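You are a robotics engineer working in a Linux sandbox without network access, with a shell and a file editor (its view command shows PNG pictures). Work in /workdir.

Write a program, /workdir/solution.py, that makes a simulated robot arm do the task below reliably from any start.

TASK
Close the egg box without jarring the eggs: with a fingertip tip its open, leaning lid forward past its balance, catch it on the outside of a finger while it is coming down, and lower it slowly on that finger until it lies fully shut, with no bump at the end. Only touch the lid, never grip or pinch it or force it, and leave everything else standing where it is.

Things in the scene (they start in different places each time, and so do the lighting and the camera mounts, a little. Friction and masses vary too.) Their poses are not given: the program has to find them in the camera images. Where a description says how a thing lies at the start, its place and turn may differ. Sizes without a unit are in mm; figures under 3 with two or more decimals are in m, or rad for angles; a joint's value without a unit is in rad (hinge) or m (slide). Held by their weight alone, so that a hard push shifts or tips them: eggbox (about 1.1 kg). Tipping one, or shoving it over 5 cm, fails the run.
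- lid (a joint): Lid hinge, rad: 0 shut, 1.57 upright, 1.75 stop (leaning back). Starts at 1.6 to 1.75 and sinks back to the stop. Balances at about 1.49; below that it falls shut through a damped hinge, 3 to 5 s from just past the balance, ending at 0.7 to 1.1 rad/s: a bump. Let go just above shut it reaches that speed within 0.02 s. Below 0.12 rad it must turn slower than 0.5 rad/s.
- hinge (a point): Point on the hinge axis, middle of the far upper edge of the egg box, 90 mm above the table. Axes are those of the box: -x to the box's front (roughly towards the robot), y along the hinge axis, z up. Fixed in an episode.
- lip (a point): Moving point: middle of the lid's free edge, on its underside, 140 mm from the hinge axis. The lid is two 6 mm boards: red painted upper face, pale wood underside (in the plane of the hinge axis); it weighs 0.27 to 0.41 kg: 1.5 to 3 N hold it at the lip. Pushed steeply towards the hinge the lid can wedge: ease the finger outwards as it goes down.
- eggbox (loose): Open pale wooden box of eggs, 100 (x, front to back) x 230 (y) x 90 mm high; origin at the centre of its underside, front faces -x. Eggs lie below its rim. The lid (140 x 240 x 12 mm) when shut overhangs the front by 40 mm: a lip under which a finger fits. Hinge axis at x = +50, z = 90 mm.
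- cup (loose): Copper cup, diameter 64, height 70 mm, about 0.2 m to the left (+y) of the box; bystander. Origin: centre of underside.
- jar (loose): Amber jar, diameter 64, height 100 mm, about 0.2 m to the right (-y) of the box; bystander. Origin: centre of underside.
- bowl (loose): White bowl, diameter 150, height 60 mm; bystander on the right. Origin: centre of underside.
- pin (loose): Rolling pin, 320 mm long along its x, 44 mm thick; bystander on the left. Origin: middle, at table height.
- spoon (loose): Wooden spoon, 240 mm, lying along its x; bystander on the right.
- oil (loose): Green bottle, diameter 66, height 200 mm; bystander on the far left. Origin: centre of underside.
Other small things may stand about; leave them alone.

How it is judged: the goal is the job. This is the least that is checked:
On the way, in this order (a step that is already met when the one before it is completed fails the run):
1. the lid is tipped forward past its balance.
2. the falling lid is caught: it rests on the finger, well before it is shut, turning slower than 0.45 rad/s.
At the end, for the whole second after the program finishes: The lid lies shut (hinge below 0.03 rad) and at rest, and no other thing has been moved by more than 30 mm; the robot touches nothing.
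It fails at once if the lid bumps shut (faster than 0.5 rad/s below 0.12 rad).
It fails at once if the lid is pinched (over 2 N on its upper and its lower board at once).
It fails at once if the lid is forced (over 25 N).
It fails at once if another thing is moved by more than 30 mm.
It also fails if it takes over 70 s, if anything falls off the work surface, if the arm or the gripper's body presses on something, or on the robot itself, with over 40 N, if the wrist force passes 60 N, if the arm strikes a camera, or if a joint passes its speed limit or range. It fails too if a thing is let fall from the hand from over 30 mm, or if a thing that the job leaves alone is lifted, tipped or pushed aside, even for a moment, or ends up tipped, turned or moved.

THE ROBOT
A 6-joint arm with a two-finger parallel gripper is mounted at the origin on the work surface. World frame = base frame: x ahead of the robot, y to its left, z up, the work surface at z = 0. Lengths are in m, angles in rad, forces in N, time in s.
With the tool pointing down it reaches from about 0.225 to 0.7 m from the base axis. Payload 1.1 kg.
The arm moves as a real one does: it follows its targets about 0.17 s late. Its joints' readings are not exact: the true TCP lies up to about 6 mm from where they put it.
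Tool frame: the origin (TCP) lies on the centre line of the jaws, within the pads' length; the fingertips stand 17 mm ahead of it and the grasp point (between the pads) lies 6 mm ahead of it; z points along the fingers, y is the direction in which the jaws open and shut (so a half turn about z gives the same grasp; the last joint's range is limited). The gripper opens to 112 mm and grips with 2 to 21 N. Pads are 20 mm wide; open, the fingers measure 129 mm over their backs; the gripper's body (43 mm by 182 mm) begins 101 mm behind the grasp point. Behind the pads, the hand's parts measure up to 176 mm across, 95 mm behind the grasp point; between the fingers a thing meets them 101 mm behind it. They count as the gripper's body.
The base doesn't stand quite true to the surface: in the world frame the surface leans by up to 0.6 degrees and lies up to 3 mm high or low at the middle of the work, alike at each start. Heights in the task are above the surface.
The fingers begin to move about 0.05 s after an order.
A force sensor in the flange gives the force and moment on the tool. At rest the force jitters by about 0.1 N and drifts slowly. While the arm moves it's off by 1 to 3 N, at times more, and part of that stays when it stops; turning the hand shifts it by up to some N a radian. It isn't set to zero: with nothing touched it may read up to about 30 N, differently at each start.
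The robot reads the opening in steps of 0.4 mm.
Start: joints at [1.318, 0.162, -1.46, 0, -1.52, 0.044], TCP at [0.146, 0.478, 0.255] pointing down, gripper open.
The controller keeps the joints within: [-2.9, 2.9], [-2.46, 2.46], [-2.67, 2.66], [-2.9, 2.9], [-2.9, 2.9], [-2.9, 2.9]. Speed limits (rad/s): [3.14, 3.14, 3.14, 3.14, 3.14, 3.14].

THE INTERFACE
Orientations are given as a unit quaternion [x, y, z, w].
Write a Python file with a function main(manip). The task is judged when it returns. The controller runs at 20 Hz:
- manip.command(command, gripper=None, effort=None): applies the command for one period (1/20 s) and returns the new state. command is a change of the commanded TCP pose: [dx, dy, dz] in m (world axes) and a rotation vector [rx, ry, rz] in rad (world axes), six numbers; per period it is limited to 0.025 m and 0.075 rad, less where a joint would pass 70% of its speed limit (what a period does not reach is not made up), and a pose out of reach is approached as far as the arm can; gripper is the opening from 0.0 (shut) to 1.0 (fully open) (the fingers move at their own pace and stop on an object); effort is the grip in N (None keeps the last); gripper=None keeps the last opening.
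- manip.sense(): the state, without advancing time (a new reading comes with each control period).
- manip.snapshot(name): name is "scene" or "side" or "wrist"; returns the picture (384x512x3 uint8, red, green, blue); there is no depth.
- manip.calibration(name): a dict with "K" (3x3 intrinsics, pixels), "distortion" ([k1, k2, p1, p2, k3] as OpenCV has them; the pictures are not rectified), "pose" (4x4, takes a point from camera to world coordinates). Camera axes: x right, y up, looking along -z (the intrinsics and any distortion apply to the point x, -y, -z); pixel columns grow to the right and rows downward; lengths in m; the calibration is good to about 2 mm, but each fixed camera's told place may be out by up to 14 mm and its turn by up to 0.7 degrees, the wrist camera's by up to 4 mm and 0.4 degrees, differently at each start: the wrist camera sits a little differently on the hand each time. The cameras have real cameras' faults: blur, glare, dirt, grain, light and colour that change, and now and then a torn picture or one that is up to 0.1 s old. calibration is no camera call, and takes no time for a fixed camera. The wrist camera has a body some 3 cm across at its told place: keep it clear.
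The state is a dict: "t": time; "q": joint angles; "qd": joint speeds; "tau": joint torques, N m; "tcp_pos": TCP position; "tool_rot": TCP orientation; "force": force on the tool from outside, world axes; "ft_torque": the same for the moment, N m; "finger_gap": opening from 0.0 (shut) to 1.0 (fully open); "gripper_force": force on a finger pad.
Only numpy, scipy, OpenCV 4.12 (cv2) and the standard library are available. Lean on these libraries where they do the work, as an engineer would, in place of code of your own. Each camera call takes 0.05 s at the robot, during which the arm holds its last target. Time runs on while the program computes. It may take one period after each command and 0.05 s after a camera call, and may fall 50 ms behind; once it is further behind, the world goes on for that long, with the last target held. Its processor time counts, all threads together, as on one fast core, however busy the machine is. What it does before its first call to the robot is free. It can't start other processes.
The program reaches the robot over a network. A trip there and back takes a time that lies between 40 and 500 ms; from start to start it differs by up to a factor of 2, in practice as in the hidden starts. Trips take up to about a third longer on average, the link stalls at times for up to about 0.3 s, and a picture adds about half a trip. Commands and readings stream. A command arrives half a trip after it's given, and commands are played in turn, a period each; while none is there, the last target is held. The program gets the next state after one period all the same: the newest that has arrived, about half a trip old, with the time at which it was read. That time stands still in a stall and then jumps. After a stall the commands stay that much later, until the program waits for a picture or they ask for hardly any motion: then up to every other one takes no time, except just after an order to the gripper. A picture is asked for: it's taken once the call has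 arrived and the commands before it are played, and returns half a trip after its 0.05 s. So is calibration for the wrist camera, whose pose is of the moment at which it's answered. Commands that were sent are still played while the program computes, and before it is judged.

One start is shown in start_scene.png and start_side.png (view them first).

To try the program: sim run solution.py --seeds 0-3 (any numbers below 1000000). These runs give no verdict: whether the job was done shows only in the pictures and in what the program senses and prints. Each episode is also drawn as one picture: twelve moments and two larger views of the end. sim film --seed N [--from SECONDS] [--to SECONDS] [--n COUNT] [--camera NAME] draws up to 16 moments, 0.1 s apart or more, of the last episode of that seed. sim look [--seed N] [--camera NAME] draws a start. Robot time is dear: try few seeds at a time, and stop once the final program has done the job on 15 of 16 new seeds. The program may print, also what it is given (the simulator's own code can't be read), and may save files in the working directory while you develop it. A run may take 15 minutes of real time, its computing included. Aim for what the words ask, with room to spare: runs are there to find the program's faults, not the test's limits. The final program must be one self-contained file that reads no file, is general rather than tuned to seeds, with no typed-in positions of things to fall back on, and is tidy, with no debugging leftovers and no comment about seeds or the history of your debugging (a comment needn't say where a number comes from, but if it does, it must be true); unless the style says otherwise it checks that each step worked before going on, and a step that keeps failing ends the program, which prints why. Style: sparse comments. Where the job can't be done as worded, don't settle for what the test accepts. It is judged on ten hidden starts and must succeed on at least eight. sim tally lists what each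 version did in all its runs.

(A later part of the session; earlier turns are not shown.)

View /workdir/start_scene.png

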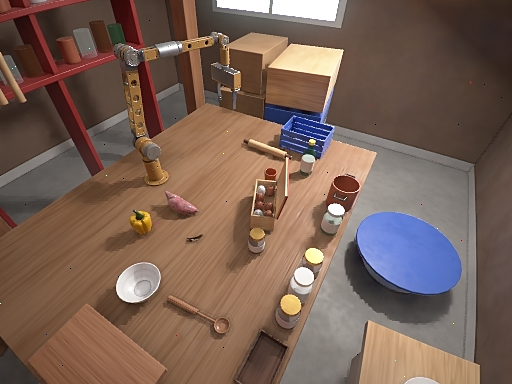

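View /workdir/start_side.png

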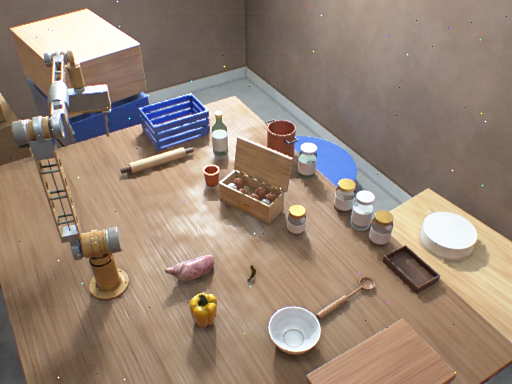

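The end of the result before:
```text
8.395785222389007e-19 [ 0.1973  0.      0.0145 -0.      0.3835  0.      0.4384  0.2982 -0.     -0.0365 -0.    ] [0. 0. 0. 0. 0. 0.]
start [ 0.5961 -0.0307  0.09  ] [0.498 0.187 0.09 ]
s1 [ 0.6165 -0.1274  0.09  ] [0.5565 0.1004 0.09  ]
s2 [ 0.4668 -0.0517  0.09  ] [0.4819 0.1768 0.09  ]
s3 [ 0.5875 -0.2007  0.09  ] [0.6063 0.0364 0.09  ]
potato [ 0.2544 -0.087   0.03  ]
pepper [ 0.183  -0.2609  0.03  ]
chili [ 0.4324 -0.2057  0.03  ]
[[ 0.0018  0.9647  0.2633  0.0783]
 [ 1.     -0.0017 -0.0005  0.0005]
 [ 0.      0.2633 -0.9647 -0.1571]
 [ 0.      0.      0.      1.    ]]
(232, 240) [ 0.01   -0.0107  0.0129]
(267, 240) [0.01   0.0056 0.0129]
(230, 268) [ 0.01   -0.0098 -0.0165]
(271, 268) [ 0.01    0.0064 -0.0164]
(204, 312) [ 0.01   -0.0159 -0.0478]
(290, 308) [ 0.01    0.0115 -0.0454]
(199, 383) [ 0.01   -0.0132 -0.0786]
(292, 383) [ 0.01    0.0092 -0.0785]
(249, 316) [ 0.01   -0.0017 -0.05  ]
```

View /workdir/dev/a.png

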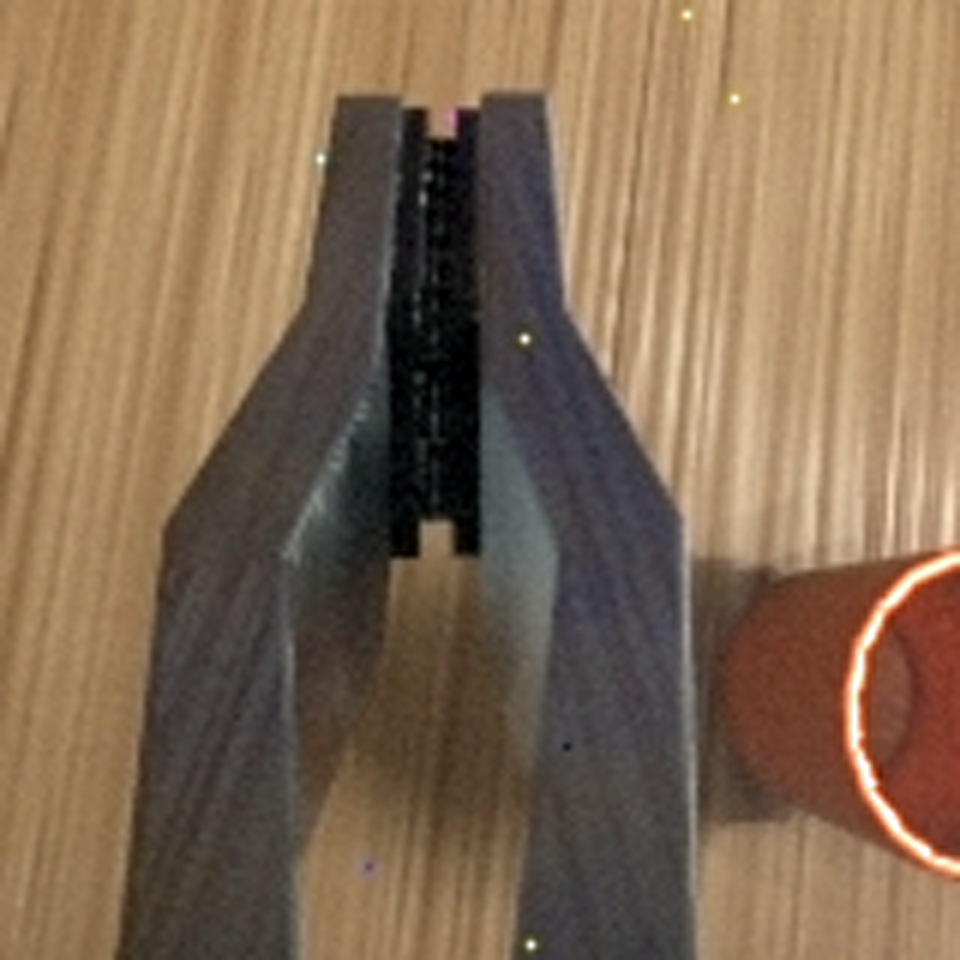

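```bash
cd /workdir; cat > dev/probe1.py <<'E'
import numpy as np, pickle, time
from scipy.spatial.transform import Rotation as R
def rot(yaw,al):
    return R.from_euler('z',yaw)*R.from_euler('y',al-np.pi/2)*R.from_matrix([[0,1,0],[1,0,0],[0,0,-1]])
def main(m):
    def go(p,r,T):
        s=m.sense();dp=np.array(p)-s['tcp_pos'];dr=(r*R.from_quat(s['tool_rot']).inv()).as_rotvec()
        n=int(T*20);u=np.diff(0.5-0.5*np.cos(np.linspace(0,np.pi,n+1)))
        for k in u: m.command(np.r_[dp,dr]*k,gripper=0.0,effort=5)
        for i in range(10): m.command([0]*6)
    def shot(n):
        return (n,m.snapshot(n),m.calibration(n),m.sense())
    d=[]
    s=m.sense()
    go([0.25,0.42,0.40],R.from_quat(s['tool_rot']),1.2)
    d+=[shot('scene'),shot('side')]
    go([0.52,-0.03,0.40],rot(0,1.2),2.0); d.append(shot('wrist'))
    go([0.68,-0.03,0.37],rot(0,1.57),1.2); d.append(shot('wrist'))
    key=int(abs(d[0][2]['pose'][0,3])*1e6)
    print(key,m.sense()['t'])
    pickle.dump(d,open(f'/workdir/dev/data/a_{key}.pkl','wb'))
E
sim run dev/probe1.py --seeds 2-9 | grep -v peaks
cat > dev/mont.py <<'E'
import glob,pickle,cv2,numpy as np,os
fs=sorted(glob.glob('dev/data/a_*.pkl'),key=os.path.getmtime)
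for k in range(2):
    cv2.imwrite(f'dev/m{k}.png',np.vstack([np.hstack([x[1] for x in pickle.load(open(f,'rb'))]) for f in fs[4*k:4*k+4]])[...,::-1])
E
python3 dev/mont.py
```

View /workdir/dev/m0.png

View /workdir/dev/m1.png

```text
seed 2: ran (8.49 s)
  printed:
    936540 7.1417
seed 3: ran (8.3 s)
  printed:
    938960 6.95
seed 4: ran (8.57 s)
  printed:
    934761 7.2
seed 5: ran (8.57 s)
  printed:
    930638 7.2083
seed 6: ran (8.6 s)
  printed:
    924192 7.2417
seed 7: ran (8.39 s)
  printed:
    910617 7.0333
seed 8: ran (8.62 s)
  printed:
    957025 7.2583
seed 9: ran (8.36 s)
  printed:
    923059 7.0083
seed 2 drawn, picture: /workdir/pics/film_9_2.png
seed 3 drawn, picture: /workdir/pics/film_9_3.png
seed 4 drawn, picture: /workdir/pics/film_9_4.png
seed 5 drawn, picture: /workdir/pics/film_9_5.png
seed 6 drawn, picture: /workdir/pics/film_9_6.png
seed 7 drawn, picture: /workdir/pics/film_9_7.png
seed 8 drawn, picture: /workdir/pics/film_9_8.png
seed 9 drawn, picture: /workdir/pics/film_9_9.png
8 run
```

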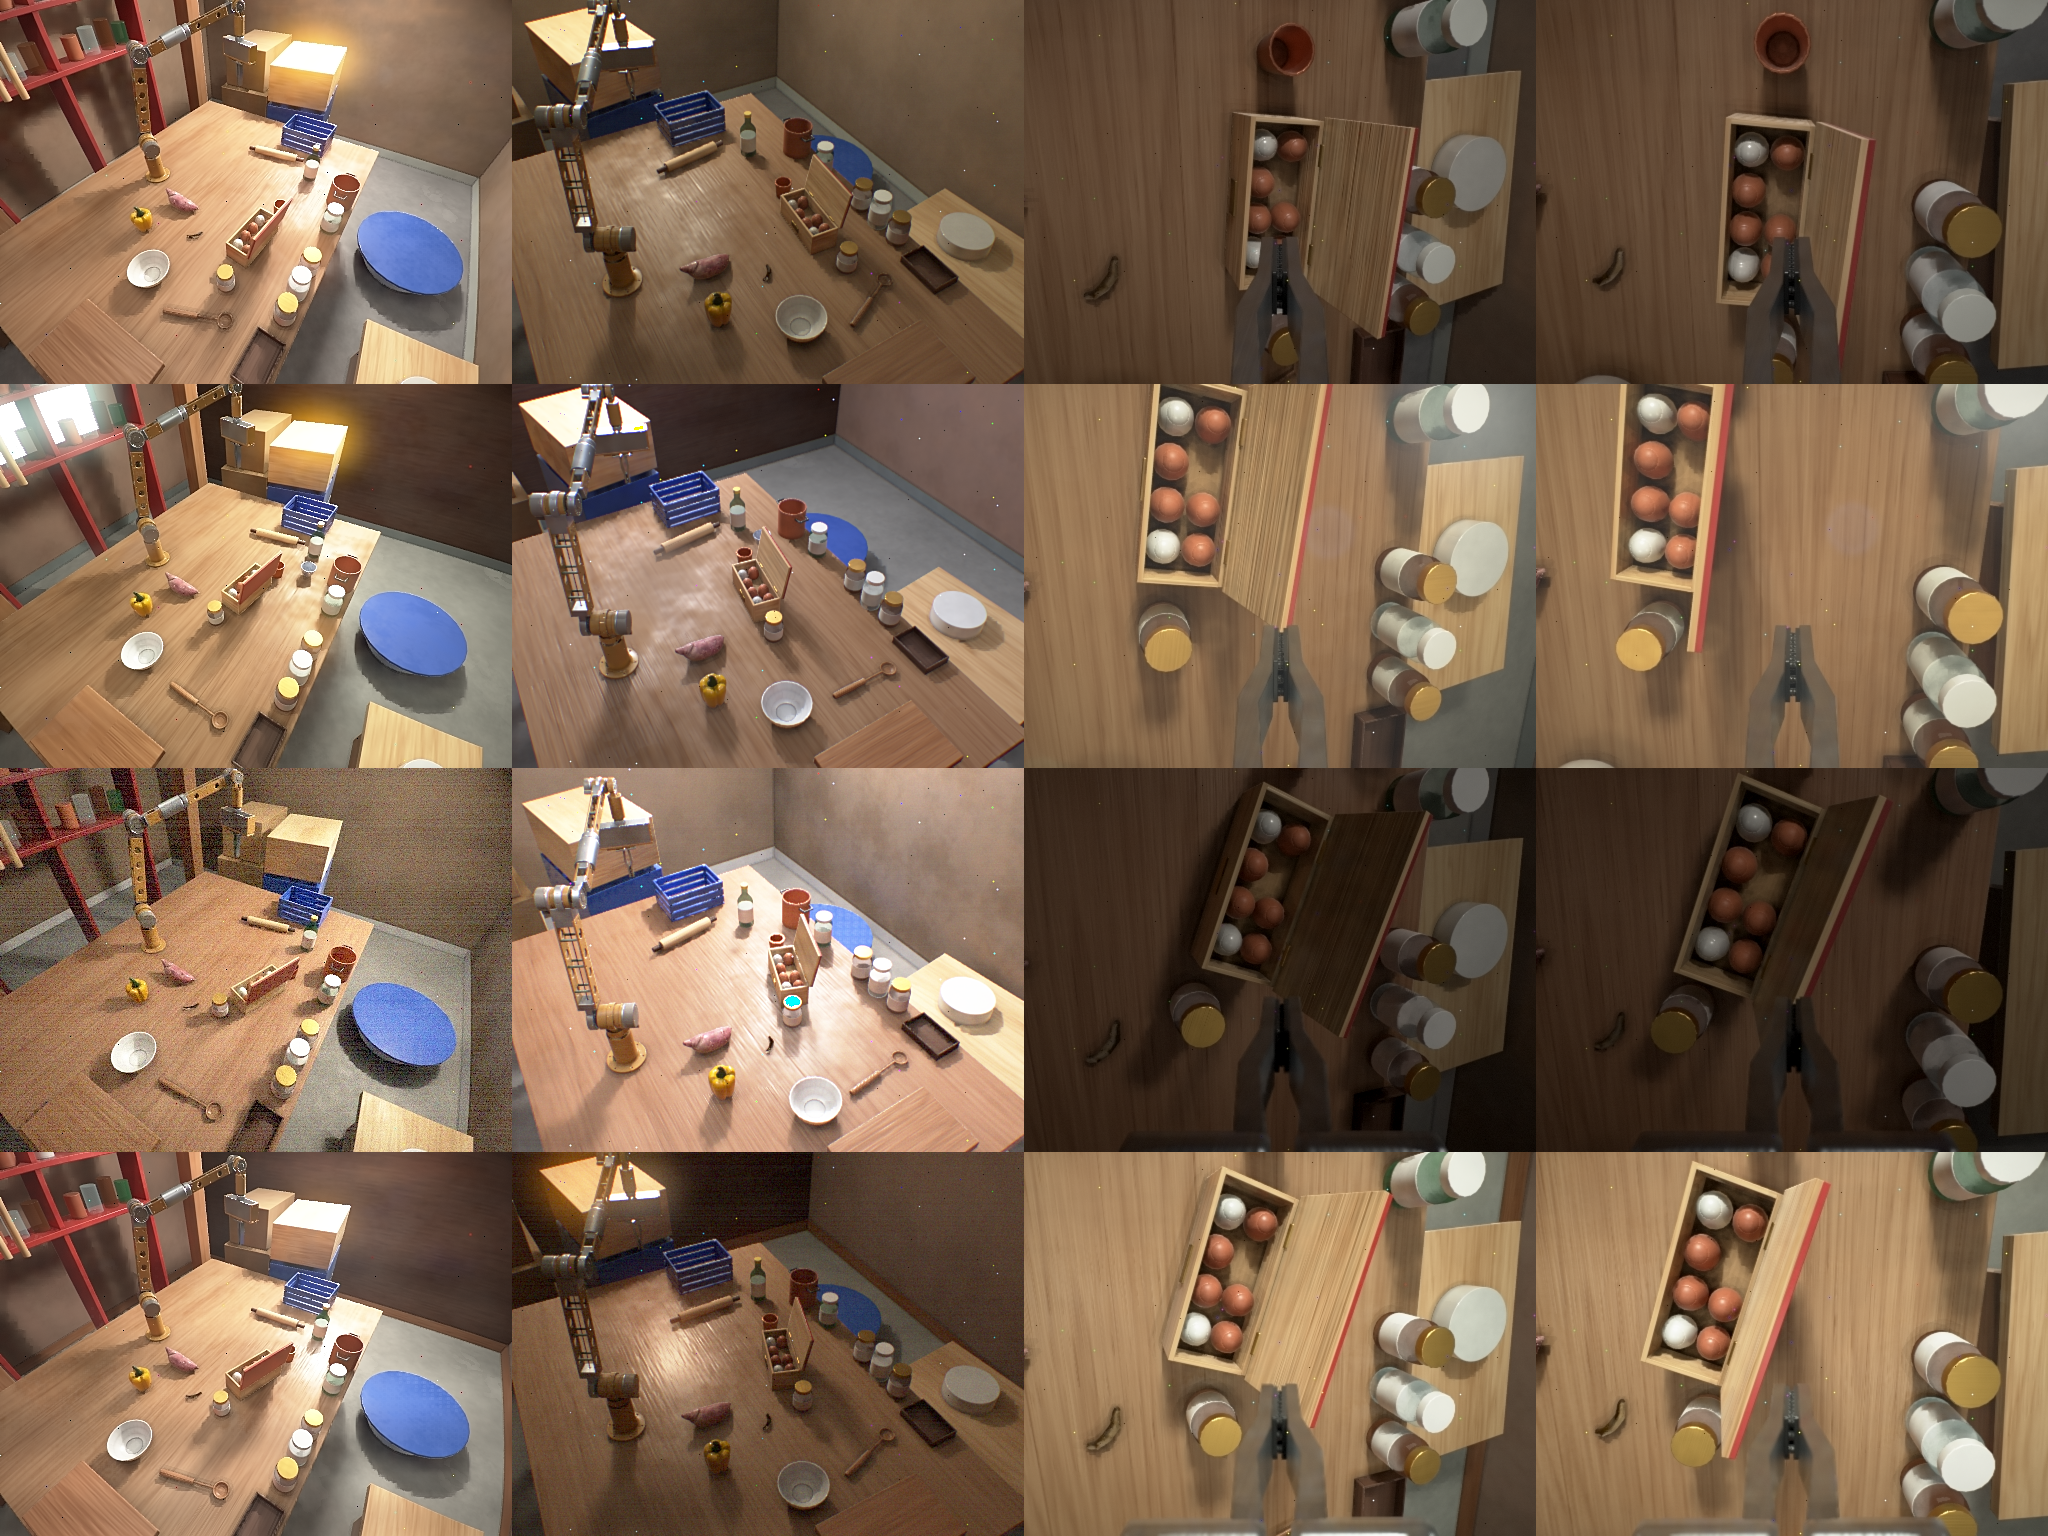

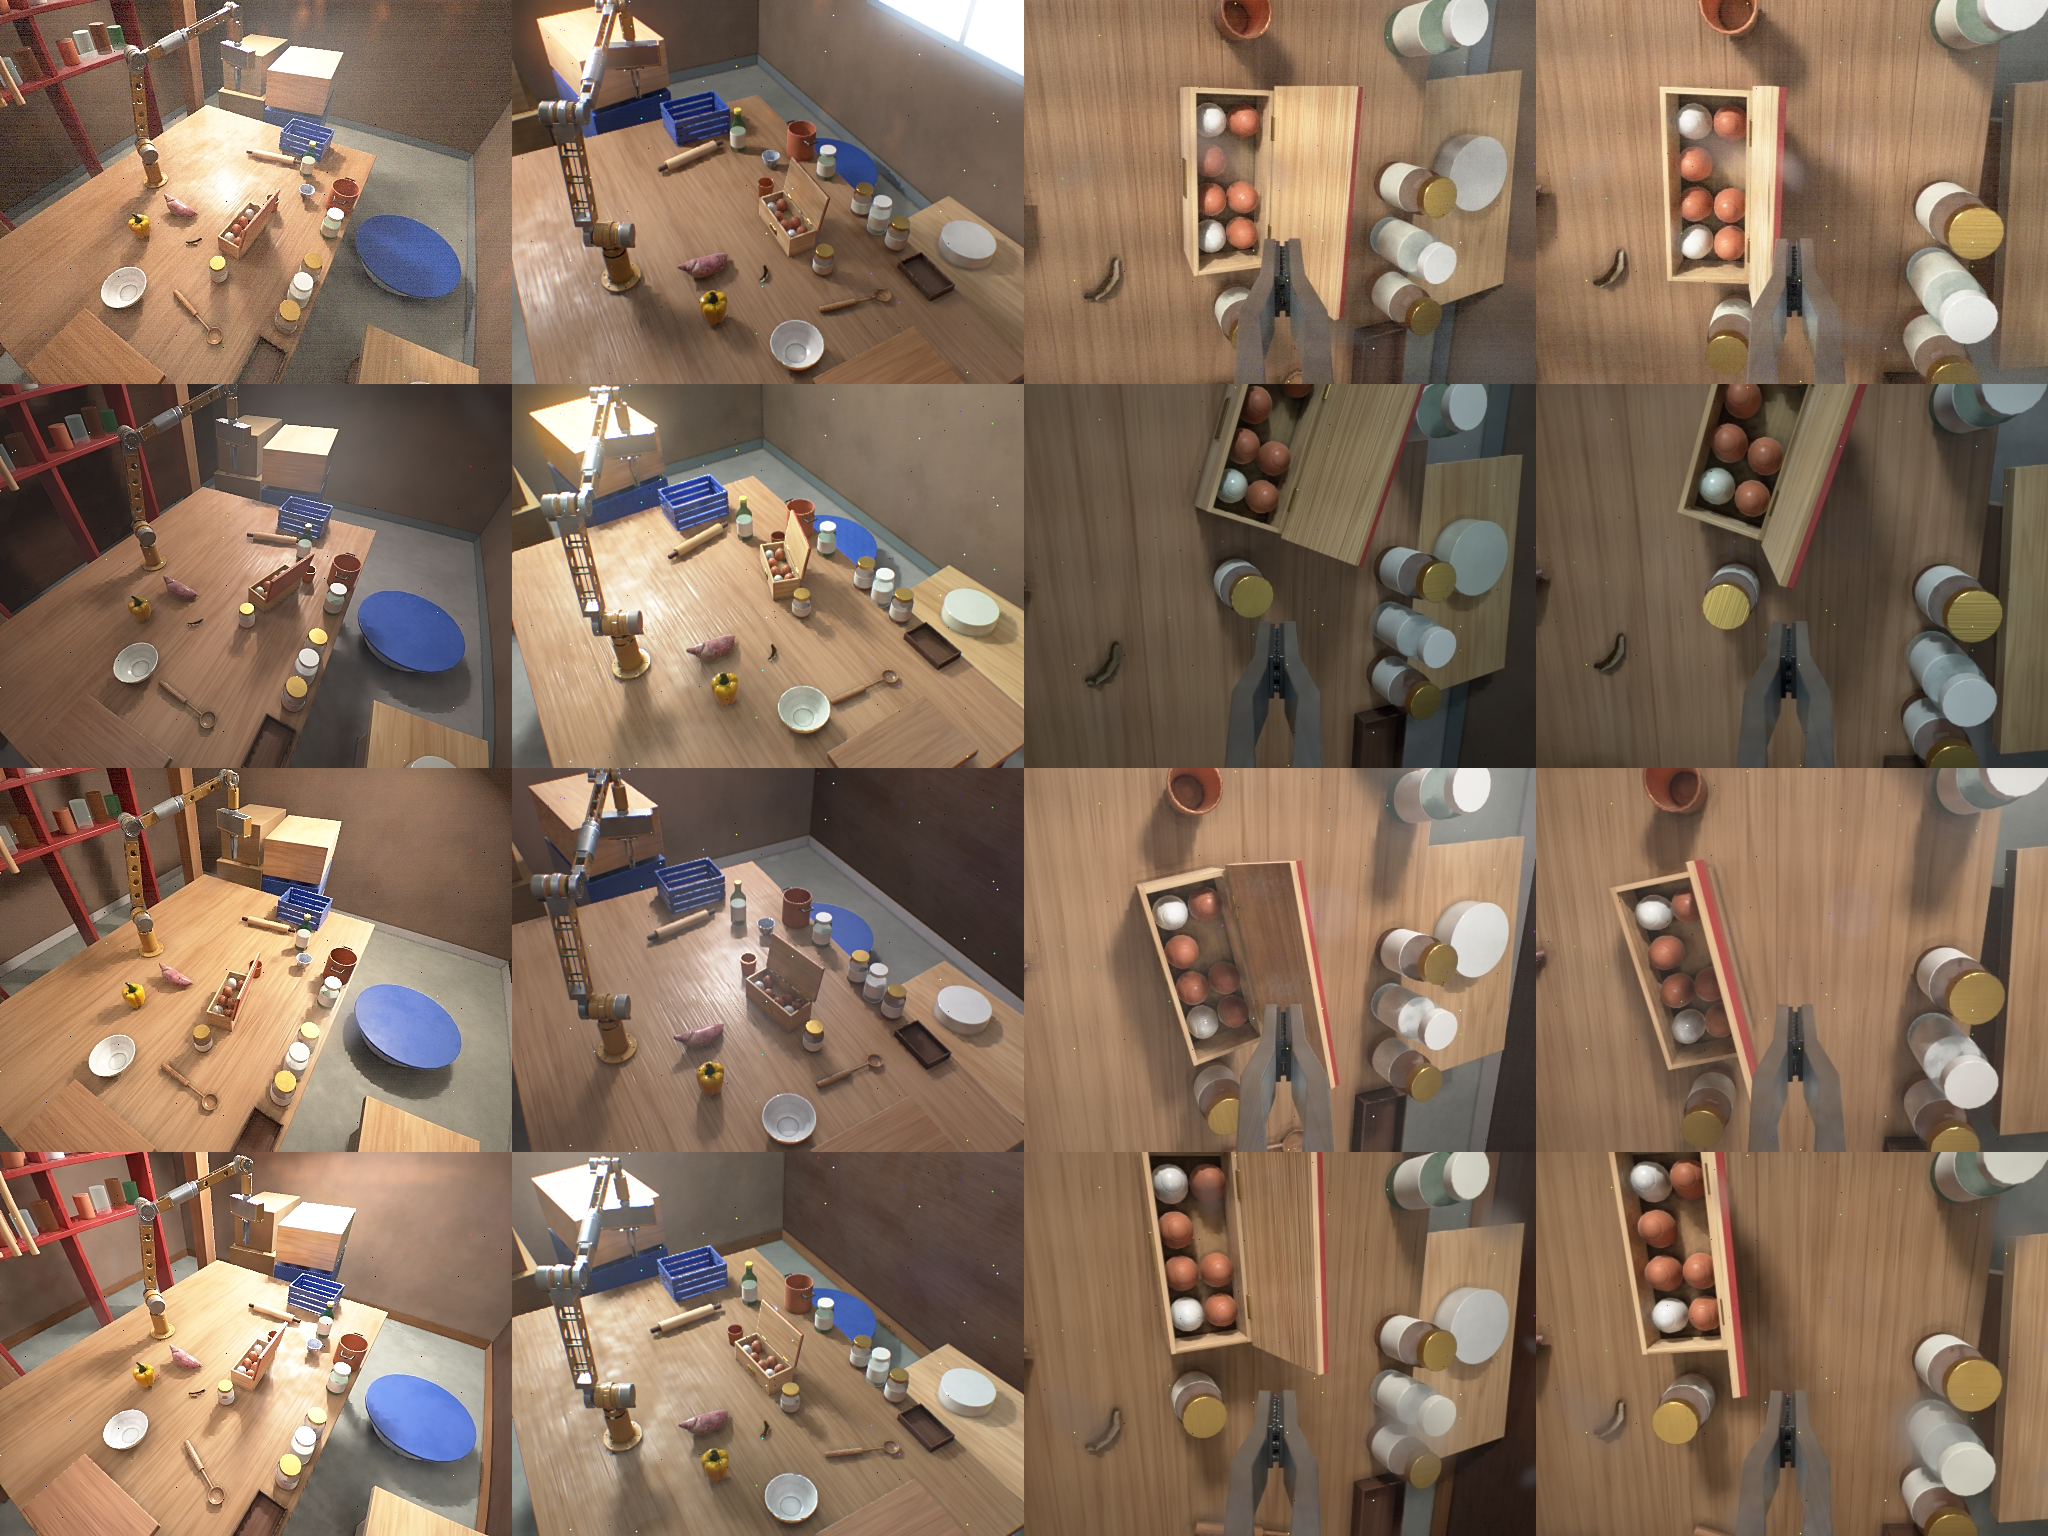

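```bash
cd /workdir; cat > solution.py <<'E'
"""Close the egg box: tip the lid over its balance, catch it on a finger's back, lower it."""
from collections import namedtuple

import cv2
import numpy as np
from scipy.interpolate import PchipInterpolator
from scipy.ndimage import gaussian_filter1d, map_coordinates
from scipy.optimize import least_squares
from scipy.spatial.transform import Rotation

DT = 0.05

# Egg box, in its own frame.
HINGE = np.array([0.05, 0.0, 0.09])
BOX_HALF_X, BOX_HALF_Y, WALL = 0.05, 0.115, 0.008
LID_LENGTH, LID_HALF_Y, BOARD = 0.14, 0.12, 0.006
LID_STOP, LID_BALANCE = 1.75, 1.49

# Shut fingers.
TIP_AHEAD, FINGER_THICKNESS = 0.017, 0.0085


class Failure(Exception):
    pass


class Box(namedtuple("Box", "x y z yaw lid")):
    def to_world(self, points):
        return Rotation.from_euler("z", self.yaw).apply(points) + self[:3]


def lid_point(angle, along, y=0.0, above=0.0):
    """Box-frame point `along` from the hinge and `above` the lid's underside."""
    c, s = np.cos(angle), np.sin(angle)
    return HINGE + np.stack(np.broadcast_arrays(above * s - along * c, y, along * s + above * c), -1)


# ---------------------------------------------------------------- vision

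class View:
    """A wrist picture as lighting-independent maps, with its camera."""

    def __init__(self, picture, calibration):
        self.K = np.array(calibration["K"], float)
        self.pose = np.array(calibration["pose"], float)
        picture = cv2.undistort(cv2.medianBlur(picture, 3), self.K, np.array(calibration["distortion"], float))
        self.colour = cv2.GaussianBlur(picture.astype(np.float32), (0, 0), 0.7)
        log = np.log(self.colour + 4.0)
        self.red = log[..., 0] - log[..., 1]
        self.light = log[..., 1].copy()
        self.height, self.width = self.red.shape
        self.valid = np.ones_like(self.red)
        self.valid[[0, 1, -2, -1]] = self.valid[:, [0, 1, -2, -1]] = 0
        fingers = np.array([[225, 228], [287, 228], [322, 320], [322, 384], [190, 384], [190, 320]])
        cv2.fillConvexPoly(self.valid, fingers, 0)
        self.valid[360:, 80:432] = 0

    def matrix(self):
        return self.K @ np.diag([1.0, -1.0, -1.0]) @ np.linalg.inv(self.pose)[:3]

    def project(self, points):
        matrix = self.matrix()
        h = points @ matrix[:, :3].T + matrix[:, 3]
        return h[..., :2] / np.maximum(h[..., 2:], 1e-3)

    @staticmethod
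    def sample(image, pixels):
        return map_coordinates(image, [pixels[..., 1], pixels[..., 0]], order=1)

    def plan(self, image, origin, yaw, cell, size):
        """The image resampled on a level grid that starts at `origin` and is turned by `yaw`."""
        grid = np.zeros((4, 3))
        grid[:3, :2] = Rotation.from_euler("z", yaw).as_matrix()[:, :2] * cell
        grid[:, 2] = [*origin, 1.0]
        return cv2.warpPerspective(image, self.matrix() @ grid, (size, size),
                                   flags=cv2.INTER_LINEAR | cv2.WARP_INVERSE_MAP)


def search_box(view):
    """Best place for the open lid's red-and-pale top edge together with the pale rim."""
    cell, size = 0.002, 320
    axis = -view.pose[:3, 2]
    middle = view.pose[:3, 3] + axis * (0.15 - view.pose[2, 3]) / axis[2]
    stripe = lid_point(LID_STOP, LID_LENGTH, above=1.5 * BOARD)
    best = (-np.inf, None)
    for yaw in np.radians(np.arange(-45, 45.1, 1.5)):
        grid = Box(*middle[:2], 0.0, yaw, LID_STOP)
        corner = np.array([-size * cell / 2, -size * cell / 2, 0.0])

        def ridge(image, point, gap, length, across_y=False):
            origin = grid.to_world(corner + point)
            plan, valid = (view.plan(m, origin, yaw, cell, size) for m in (image, view.valid))
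            sides = [np.roll(plan, k, 1 - across_y) for k in (gap, -gap)]
            valid = np.minimum(np.roll(valid, gap, 1 - across_y), np.roll(valid, -gap, 1 - across_y))
            contrast = np.clip(plan - np.maximum(*sides), -0.1, 0.3) * (valid > 0.99)
            count = int(length / cell) | 1
            return cv2.blur(contrast, (count, 1) if across_y else (1, count), borderType=cv2.BORDER_CONSTANT)

        score = 2 * ridge(view.red, stripe, 3, 2 * LID_HALF_Y)
        score += 0.5 * ridge(view.light, [WALL / 2 - BOX_HALF_X, 0, HINGE[2]], 4, 2 * BOX_HALF_Y)
        for side in (-1, 1):
            score += 0.25 * ridge(view.light, [0, side * (BOX_HALF_Y - WALL / 2), HINGE[2]], 4, 2 * BOX_HALF_X, True)
        _, peak, _, (column, row) = cv2.minMaxLoc(score)
        if peak > best[0]:
            best = (peak, Box(*grid.to_world(corner + [column * cell, row * cell, 0.0]), yaw, LID_STOP))
    return best


def model_edges(box):
    """Short pieces of the edges seen from above and in front: world end points, map, and a point on the stronger side."""
    pieces, kinds = [], []

    def add(start, end, towards, kind, count):
        points = np.linspace(start, end, count + 1)
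        pieces.append(np.stack([points[:-1], points[1:], (points[:-1] + points[1:]) / 2 + towards], 1))
        kinds.extend([kind] * count)

    def lid(*args):
        return lid_point(box.lid, *args)

    up = (lid(0, 0, 1) - HINGE) * 0.003
    y = LID_HALF_Y - 0.004
    add(lid(LID_LENGTH, -y, BOARD), lid(LID_LENGTH, y, BOARD), up, "red", 12)
    add(lid(LID_LENGTH, -y, 2 * BOARD), lid(LID_LENGTH, y, 2 * BOARD), -up, "red", 12)
    x, y, z = BOX_HALF_X, BOX_HALF_Y, HINGE[2]
    add([-x + WALL, -y + WALL, z], [-x + WALL, y - WALL, z], [-0.003, 0, 0], "light", 10)
    add([-x, -y, z], [-x, y, z], [0.003, 0, 0], "any", 10)
    for side in (-1, 1):
        inward = np.array([0, -0.003 * side, 0])
        add([-x + WALL, side * (y - WALL), z], [x - WALL, side * (y - WALL), z], -inward, "light", 4)
        add([-x, side * y, z], [x - WALL, side * y, z], inward, "any", 4)
        add(lid(0.02, side * LID_HALF_Y), lid(LID_LENGTH - 0.004, side * LID_HALF_Y), inward, "any", 4)
        add(lid(LID_LENGTH, side * LID_HALF_Y, 1.2 * BOARD), lid(LID_LENGTH, side * LID_HALF_Y, 1.8 * BOARD),
            inward, "red", 1)
    pieces = np.concatenate(pieces)
    return box.to_world(pieces.reshape(-1, 3)).reshape(pieces.shape), np.array(kinds)


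def match_edges(view, box, reach):
    """For each model piece: the image edge nearby (pixel, normal) and whether it was seen and found."""
    pieces, kinds = model_edges(box)
    start, end, side = view.project(pieces).transpose(1, 0, 2)
    middle = (start + end) / 2
    normal = (end - start)[:, ::-1] * [1, -1]
    normal /= np.linalg.norm(normal, axis=1, keepdims=True)
    normal *= np.sign(np.sum(normal * (side - middle), 1, keepdims=True))
    step = 0.25
    offsets = np.arange(-reach - 1, reach + 1.01, step)
    along = np.linspace(start, end, 9, axis=1)
    pixels = along[:, :, None] + offsets[:, None] * normal[:, None, None]
    seen = view.sample(view.valid, pixels).min((1, 2)) > 0.99
    red, light, red_value = (gaussian_filter1d(view.sample(m, pixels).mean(1), 2, order=1, mode="nearest") / step
                             for m in (view.red, view.light, view.red))
    strength = np.select([kinds[:, None] == "red", kinds[:, None] == "light"], [red, light], np.hypot(light, 2 * red))
    peak = (strength * np.exp(-0.5 * (offsets / (1.5 * reach)) ** 2)).argmax(1)
    found = seen & (strength[np.arange(len(peak)), peak] > 0.02) & (np.abs(offsets[peak]) <= reach)
    return middle + offsets[peak, None] * normal, normal, seen, found


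def fit_box(views, box):
    """Refine the open box's pose on its edges; returns it with the share of edge pieces that agree."""
    for reach in (7, 4, 3, 2.5):
        matches = [match_edges(view, box, reach) for view in views]

        def misfit(values):
            middles = model_edges(Box(*values))[0][:, :2].mean(1)
            return np.concatenate([np.sum((view.project(middles) - pixel) * normal, 1)[found]
                                   for view, (pixel, normal, _, found) in zip(views, matches)])

        def residuals(values):
            return np.r_[misfit(values), values[2] / 0.004, (values[4] - LID_STOP) / 0.01]

        box = Box(*least_squares(residuals, box, loss="soft_l1", f_scale=0.7,
                                 x_scale=[1, 1, 1, 8, 8], max_nfev=12).x)
    seen = sum(match[2].sum() for match in matches)
    return box, np.sum(np.abs(misfit(box)) < 1.5) / max(seen, 20)


def lid_angle(view, box):
    """Hinge angle at which the lid's free edge shows pale below and red above, with that contrast."""
    angles = np.arange(-0.1, 1.85, 0.004)
    y = np.linspace(-0.11, 0.11, 45)
    reds, valid = [], True
    for above in (0.5 * BOARD, 1.5 * BOARD):
        points = lid_point(angles[:, None], LID_LENGTH, y, above)
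        pixels = view.project(box.to_world(points.reshape(-1, 3)).reshape(points.shape))
        reds.append(view.sample(view.red, pixels))
        valid = valid & (view.sample(view.valid, pixels) > 0.99)
    contrast = np.ma.median(np.ma.array(reds[1] - reds[0], mask=~valid), 1).filled(0) * (valid.sum(1) >= 10)
    contrast = gaussian_filter1d(contrast, 2)
    return angles[contrast.argmax()], contrast.max()


def jaw_column(view):
    """Column of the dark pads between the shut fingers."""
    profile = view.light[250:285].mean(0)
    dark = gaussian_filter1d(profile, 4, order=2)
    columns = np.arange(236, 277)
    return columns[dark[columns].argmax()]
E
cat > dev/t1.py <<'E'
import sys; sys.path.insert(0,'/workdir')
from solution import *
import glob,pickle,os,time
np.set_printoptions(precision=4, suppress=True, linewidth=150)
fs=sorted(glob.glob('dev/data/a_*.pkl'),key=os.path.getmtime)
ims=[]
def draw(v,b):
    im=np.clip(v.colour*(130/v.colour.mean()),0,255).astype(np.uint8)[...,::-1]; im=cv2.resize(im,None,fx=2,fy=2,interpolation=cv2.INTER_CUBIC)
    for p in v.project(model_edges(b)[0][:,:2].reshape(-1,3)): cv2.circle(im,tuple(int(k) for k in np.round((p*2+.5)*8)),10,(255,0,0),-1,cv2.LINE_AA,3)
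    c=int(jaw_column(v)*2); cv2.line(im,(c,470),(c,600),(0,255,0))
    return im[:,200:-250]
for f in fs:
    d=pickle.load(open(f,'rb')); V=[View(x[1],x[2]) for x in d[2:]]
    t=time.process_time(); sc,b=search_box(V[0]); t1=time.process_time()
    print('search',round(sc,2),np.array(b),round(t1-t,2), round(search_box(V[1])[0],2))
    for vs in (V[:1],V[1:],V):
        t=time.process_time();b2,q=fit_box(vs,b); print('   ',np.array(b2),round(q,2),round(time.process_time()-t,2),b2.to_world(lid_point(b2.lid,.14)))
    print('   ',[np.array(lid_angle(v,b2)) for v in V],[jaw_column(v) for v in V],V[0].K[0],d[2][2]['distortion'])
    ims.append(draw(V[0],b2))
cv2.imwrite('dev/a.png',np.vstack([np.hstack(ims[:4]),np.hstack(ims[4:])]))
E
python3 dev/t1.py
cat > dev/ik.py <<'E'
import numpy as np
from scipy.spatial.transform import Rotation as R
from scipy.optimize import least_squares
def tr(v):
    M=np.eye(4);M[:3,3]=v;return M
def ro(a,x):
    c,s=np.cos(x),np.sin(x);M=np.eye(4)
    if a=='z': M[:2,:2]=[[c,-s],[s,c]]
    else: M[0,0]=M[2,2]=c;M[0,2]=s;M[2,0]=-s
    return M
def fk(q):
    return tr([0,0,.1973])@ro('z',q[0])@tr([0,.0145,0])@ro('y',q[1])@tr([0,0,.3835])@ro('y',-q[2])@tr([0,0,.4384])@ro('z',q[3])@tr([0,-.0365,0])@ro('y',-q[4])@ro('z',q[5])@tr([0,0,.2982])@ro('z',np.pi)
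def ik(p,r,q0):
    def f(q):
        T=fk(q);return np.r_[T[:3,3]-p,R.from_matrix(T[:3,:3].T@r).as_rotvec()*.3]
    s=least_squares(f,q0,method='lm');return s.x,s.cost
def rot(yaw,al):
    return (R.from_euler('z',yaw)*R.from_euler('y',al-np.pi/2)).as_matrix()@np.array([[0,1,0],[1,0,0],[0,0,-1]])
if __name__=='__main__':
  np.set_printoptions(precision=2, suppress=True, linewidth=150)
  for al in (50,55,60):
    for x in (.5,.58,.68):
      for yaw in (-.45,0,.45):
        q=np.array([0,.3,-1.6,0,-1.,-1.5])
        for a in (75,65,al):
            q,c=ik(np.array([x-.09*np.cos(yaw),-.09*np.sin(yaw),.07]),rot(yaw,np.radians(a)),q)
        print(al,x,yaw,q,c<1e-10)
E
python3 dev/ik.py
```

View /workdir/dev/a.png

```text
search 0.69 [ 0.6415 -0.102   0.     -0.0785  1.75  ] 0.55 0.5
    [ 0.6417 -0.1009  0.0008 -0.0892  1.7491] 0.98 0.06 [ 0.7162 -0.1075  0.2286]
    [ 0.6442 -0.0991  0.0011 -0.0947  1.7554] 0.89 0.06 [ 0.7195 -0.1063  0.2287]
    [ 0.6431 -0.1009 -0.0036 -0.094   1.77  ] 0.92 0.08 [ 0.7205 -0.1082  0.2236]
    [array([1.768 , 0.4506]), array([1.768 , 0.6317])] [np.int64(257), np.int64(256)] [390.2987   0.     256.2893] [0. 0. 0. 0. 0.]
search 0.66 [ 0.5331  0.0346  0.     -0.1571  1.75  ] 0.52 0.69
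    [ 0.5339  0.0329 -0.0017 -0.1649  1.7502] 0.92 0.06 [0.6079 0.0206 0.2261]
    [ 0.5346  0.0337 -0.0035 -0.1713  1.7577] 0.92 0.06 [0.6095 0.0207 0.2241]
    [ 0.5342  0.0334 -0.0043 -0.169   1.7589] 0.88 0.07 [0.6093 0.0205 0.2233]
    [array([1.756 , 0.4725]), array([1.756 , 0.5542])] [np.int64(258), np.int64(253)] [390.2987   0.     256.2893] [0. 0. 0. 0. 0.]
search 0.82 [ 0.6258  0.0082  0.     -0.3665  1.75  ] 0.52 0.63
    [ 0.6266  0.0069 -0.0046 -0.3638  1.7607] 0.91 0.06 [ 0.6981 -0.0203  0.2229]
    [ 0.6268  0.0073 -0.0017 -0.3718  1.7512] 1.0 0.06 [ 0.6968 -0.02    0.226 ]
    [ 0.6264  0.007  -0.0036 -0.367   1.7572] 0.92 0.08 [ 0.6973 -0.0202  0.2239]
    [array([1.752 , 0.5572]), array([1.756 , 0.6847])] [np.int64(258), np.int64(259)] [390.2987   0.     256.2893] [0. 0. 0. 0. 0.]
search 0.73 [ 0.5816  0.0066  0.     -0.3142  1.75  ] 0.55 0.6
    [ 0.5836  0.0035 -0.0052 -0.3284  1.7519] 0.93 0.07 [ 0.6548 -0.0208  0.2225]
    [ 0.5841  0.0044 -0.0039 -0.3323  1.7551] 0.95 0.06 [ 0.6557 -0.0203  0.2237]
    [ 0.5836  0.0041 -0.0058 -0.3309  1.758 ] 0.94 0.08 [ 0.6556 -0.0206  0.2218]
    [array([1.756 , 0.5725]), array([1.756, 0.557])] [np.int64(257), np.int64(251)] [390.2987   0.     256.2893] [0. 0. 0. 0. 0.]
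search 0.6 [ 0.5804 -0.0655  0.     -0.0262  1.75  ] 0.54 0.49
    [ 0.5871 -0.0672 -0.0113 -0.0372  1.7463] 0.81 0.07 [ 0.6615 -0.0699  0.2165]
    [ 0.5804 -0.0656  0.0025 -0.0441  1.7593] 0.98 0.06 [ 0.6566 -0.069   0.23  ]
    [ 0.5786 -0.0664 -0.0027 -0.0396  1.7736] 0.96 0.08 [ 0.6567 -0.0695  0.2244]
    [array([1.768 , 0.4472]), array([1.772 , 0.5044])] [np.int64(256), np.int64(257)] [390.2987   0.     256.2893] [0. 0. 0. 0. 0.]
search 0.56 [ 0.6302  0.0983  0.     -0.3142  1.75  ] 0.54 0.54
    [ 0.6327  0.0974 -0.0023 -0.3212  1.751 ] 1.0 0.05 [0.704  0.0737 0.2255]
    [ 0.6349  0.0991 -0.0007 -0.3297  1.7527] 0.92 0.06 [0.7062 0.0747 0.227 ]
    [ 0.6334  0.0977 -0.0046 -0.3251  1.7617] 0.95 0.07 [0.7059 0.0732 0.2228]
    [array([1.756, 0.48 ]), array([1.756 , 0.5537])] [np.int64(253), np.int64(253)] [390.2987   0.     256.2893] [0. 0. 0. 0. 0.]
search 0.62 [ 0.5481 -0.085   0.      0.2094  1.75  ] 0.53 0.59
    [ 0.5471 -0.0889 -0.0002  0.2046  1.7516] 0.94 0.07 [ 0.6207 -0.0736  0.2275]
    [ 0.5497 -0.0868  0.0011  0.2038  1.753 ] 0.96 0.06 [ 0.6235 -0.0716  0.2288]
    [ 0.5473 -0.0886 -0.0039  0.2052  1.7638] 0.84 0.08 [ 0.6226 -0.0729  0.2235]
    [array([1.76  , 0.5055]), array([1.76  , 0.5368])] [np.int64(260), np.int64(260)] [390.2987   0.     256.2893] [0. 0. 0. 0. 0.]
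search 0.66 [0.5433 0.0404 0.     0.0785 1.75  ] 0.56 0.64
    [ 0.5454  0.0362 -0.0023  0.0681  1.7537] 0.92 0.06 [0.6206 0.0413 0.2254]
    [0.5468 0.0393 0.0006 0.0615 1.7541] 0.92 0.06 [0.6222 0.0439 0.2282]
    [ 0.5453  0.0366 -0.0036  0.0635  1.7603] 0.93 0.08 [0.6216 0.0415 0.2239]
    [array([1.76  , 0.5449]), array([1.756 , 0.6372])] [np.int64(250), np.int64(249)] [390.2987   0.     256.2893] [0. 0. 0. 0. 0.]
50 0.5 -0.45 [ 0.47 -0.17 -2.5  -1.05 -0.63  0.17] True
50 0.5 0 [ 0.1  -0.37 -2.59 -0.26 -0.24 -1.24] True
50 0.5 0.45 [-0.43 -0.17 -2.36  0.91 -0.68 -3.1 ] True
50 0.58 -0.45 [ 0.37  0.03 -2.31 -1.09 -0.56  0.14] True
50 0.58 0 [ 0.07 -0.1  -2.39 -0.28 -0.16 -1.25] True
50 0.58 0.45 [-0.34  0.03 -2.17  0.91 -0.61 -3.04] True
50 0.68 -0.45 [ 0.29  0.26 -2.05 -1.05 -0.52  0.02] True
50 0.68 0 [ 0.05  0.15 -2.12 -0.2  -0.17 -1.33] True
50 0.68 0.45 [-0.26  0.26 -1.91  0.86 -0.58 -2.93] True
55 0.5 -0.45 [ 0.44 -0.17 -2.44 -0.85 -0.64 -0.05] True
55 0.5 0 [ 0.09 -0.33 -2.51 -0.15 -0.36 -1.36] True
55 0.5 0.45 [-0.36 -0.17 -2.32  0.73 -0.68 -2.89] True
55 0.58 -0.45 [ 0.34  0.04 -2.25 -0.85 -0.57 -0.11] True
55 0.58 0 [ 0.07 -0.08 -2.31 -0.13 -0.3  -1.39] True
55 0.58 0.45 [-0.28  0.04 -2.13  0.72 -0.62 -2.82] True
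55 0.68 -0.45 [ 0.27  0.26 -1.98 -0.8  -0.56 -0.23] True
55 0.68 0 [ 0.05  0.17 -2.04 -0.1  -0.32 -1.44] True
55 0.68 0.45 [-0.22  0.26 -1.87  0.67 -0.61 -2.72] True
60 0.5 -0.45 [ 0.4  -0.16 -2.38 -0.65 -0.66 -0.25] True
60 0.5 0 [ 0.08 -0.29 -2.44 -0.09 -0.47 -1.42] True
60 0.5 0.45 [-0.3  -0.16 -2.28  0.56 -0.69 -2.69] True
60 0.58 -0.45 [ 0.32  0.05 -2.18 -0.64 -0.62 -0.33] True
60 0.58 0 [ 0.06 -0.05 -2.24 -0.08 -0.43 -1.45] True
60 0.58 0.45 [-0.23  0.05 -2.09  0.55 -0.66 -2.63] True
60 0.68 -0.45 [ 0.25  0.28 -1.91 -0.59 -0.62 -0.44] True
60 0.68 0 [ 0.05  0.2  -1.97 -0.06 -0.45 -1.48] True
60 0.68 0.45 [-0.18  0.28 -1.82  0.5  -0.67 -2.54] True
```

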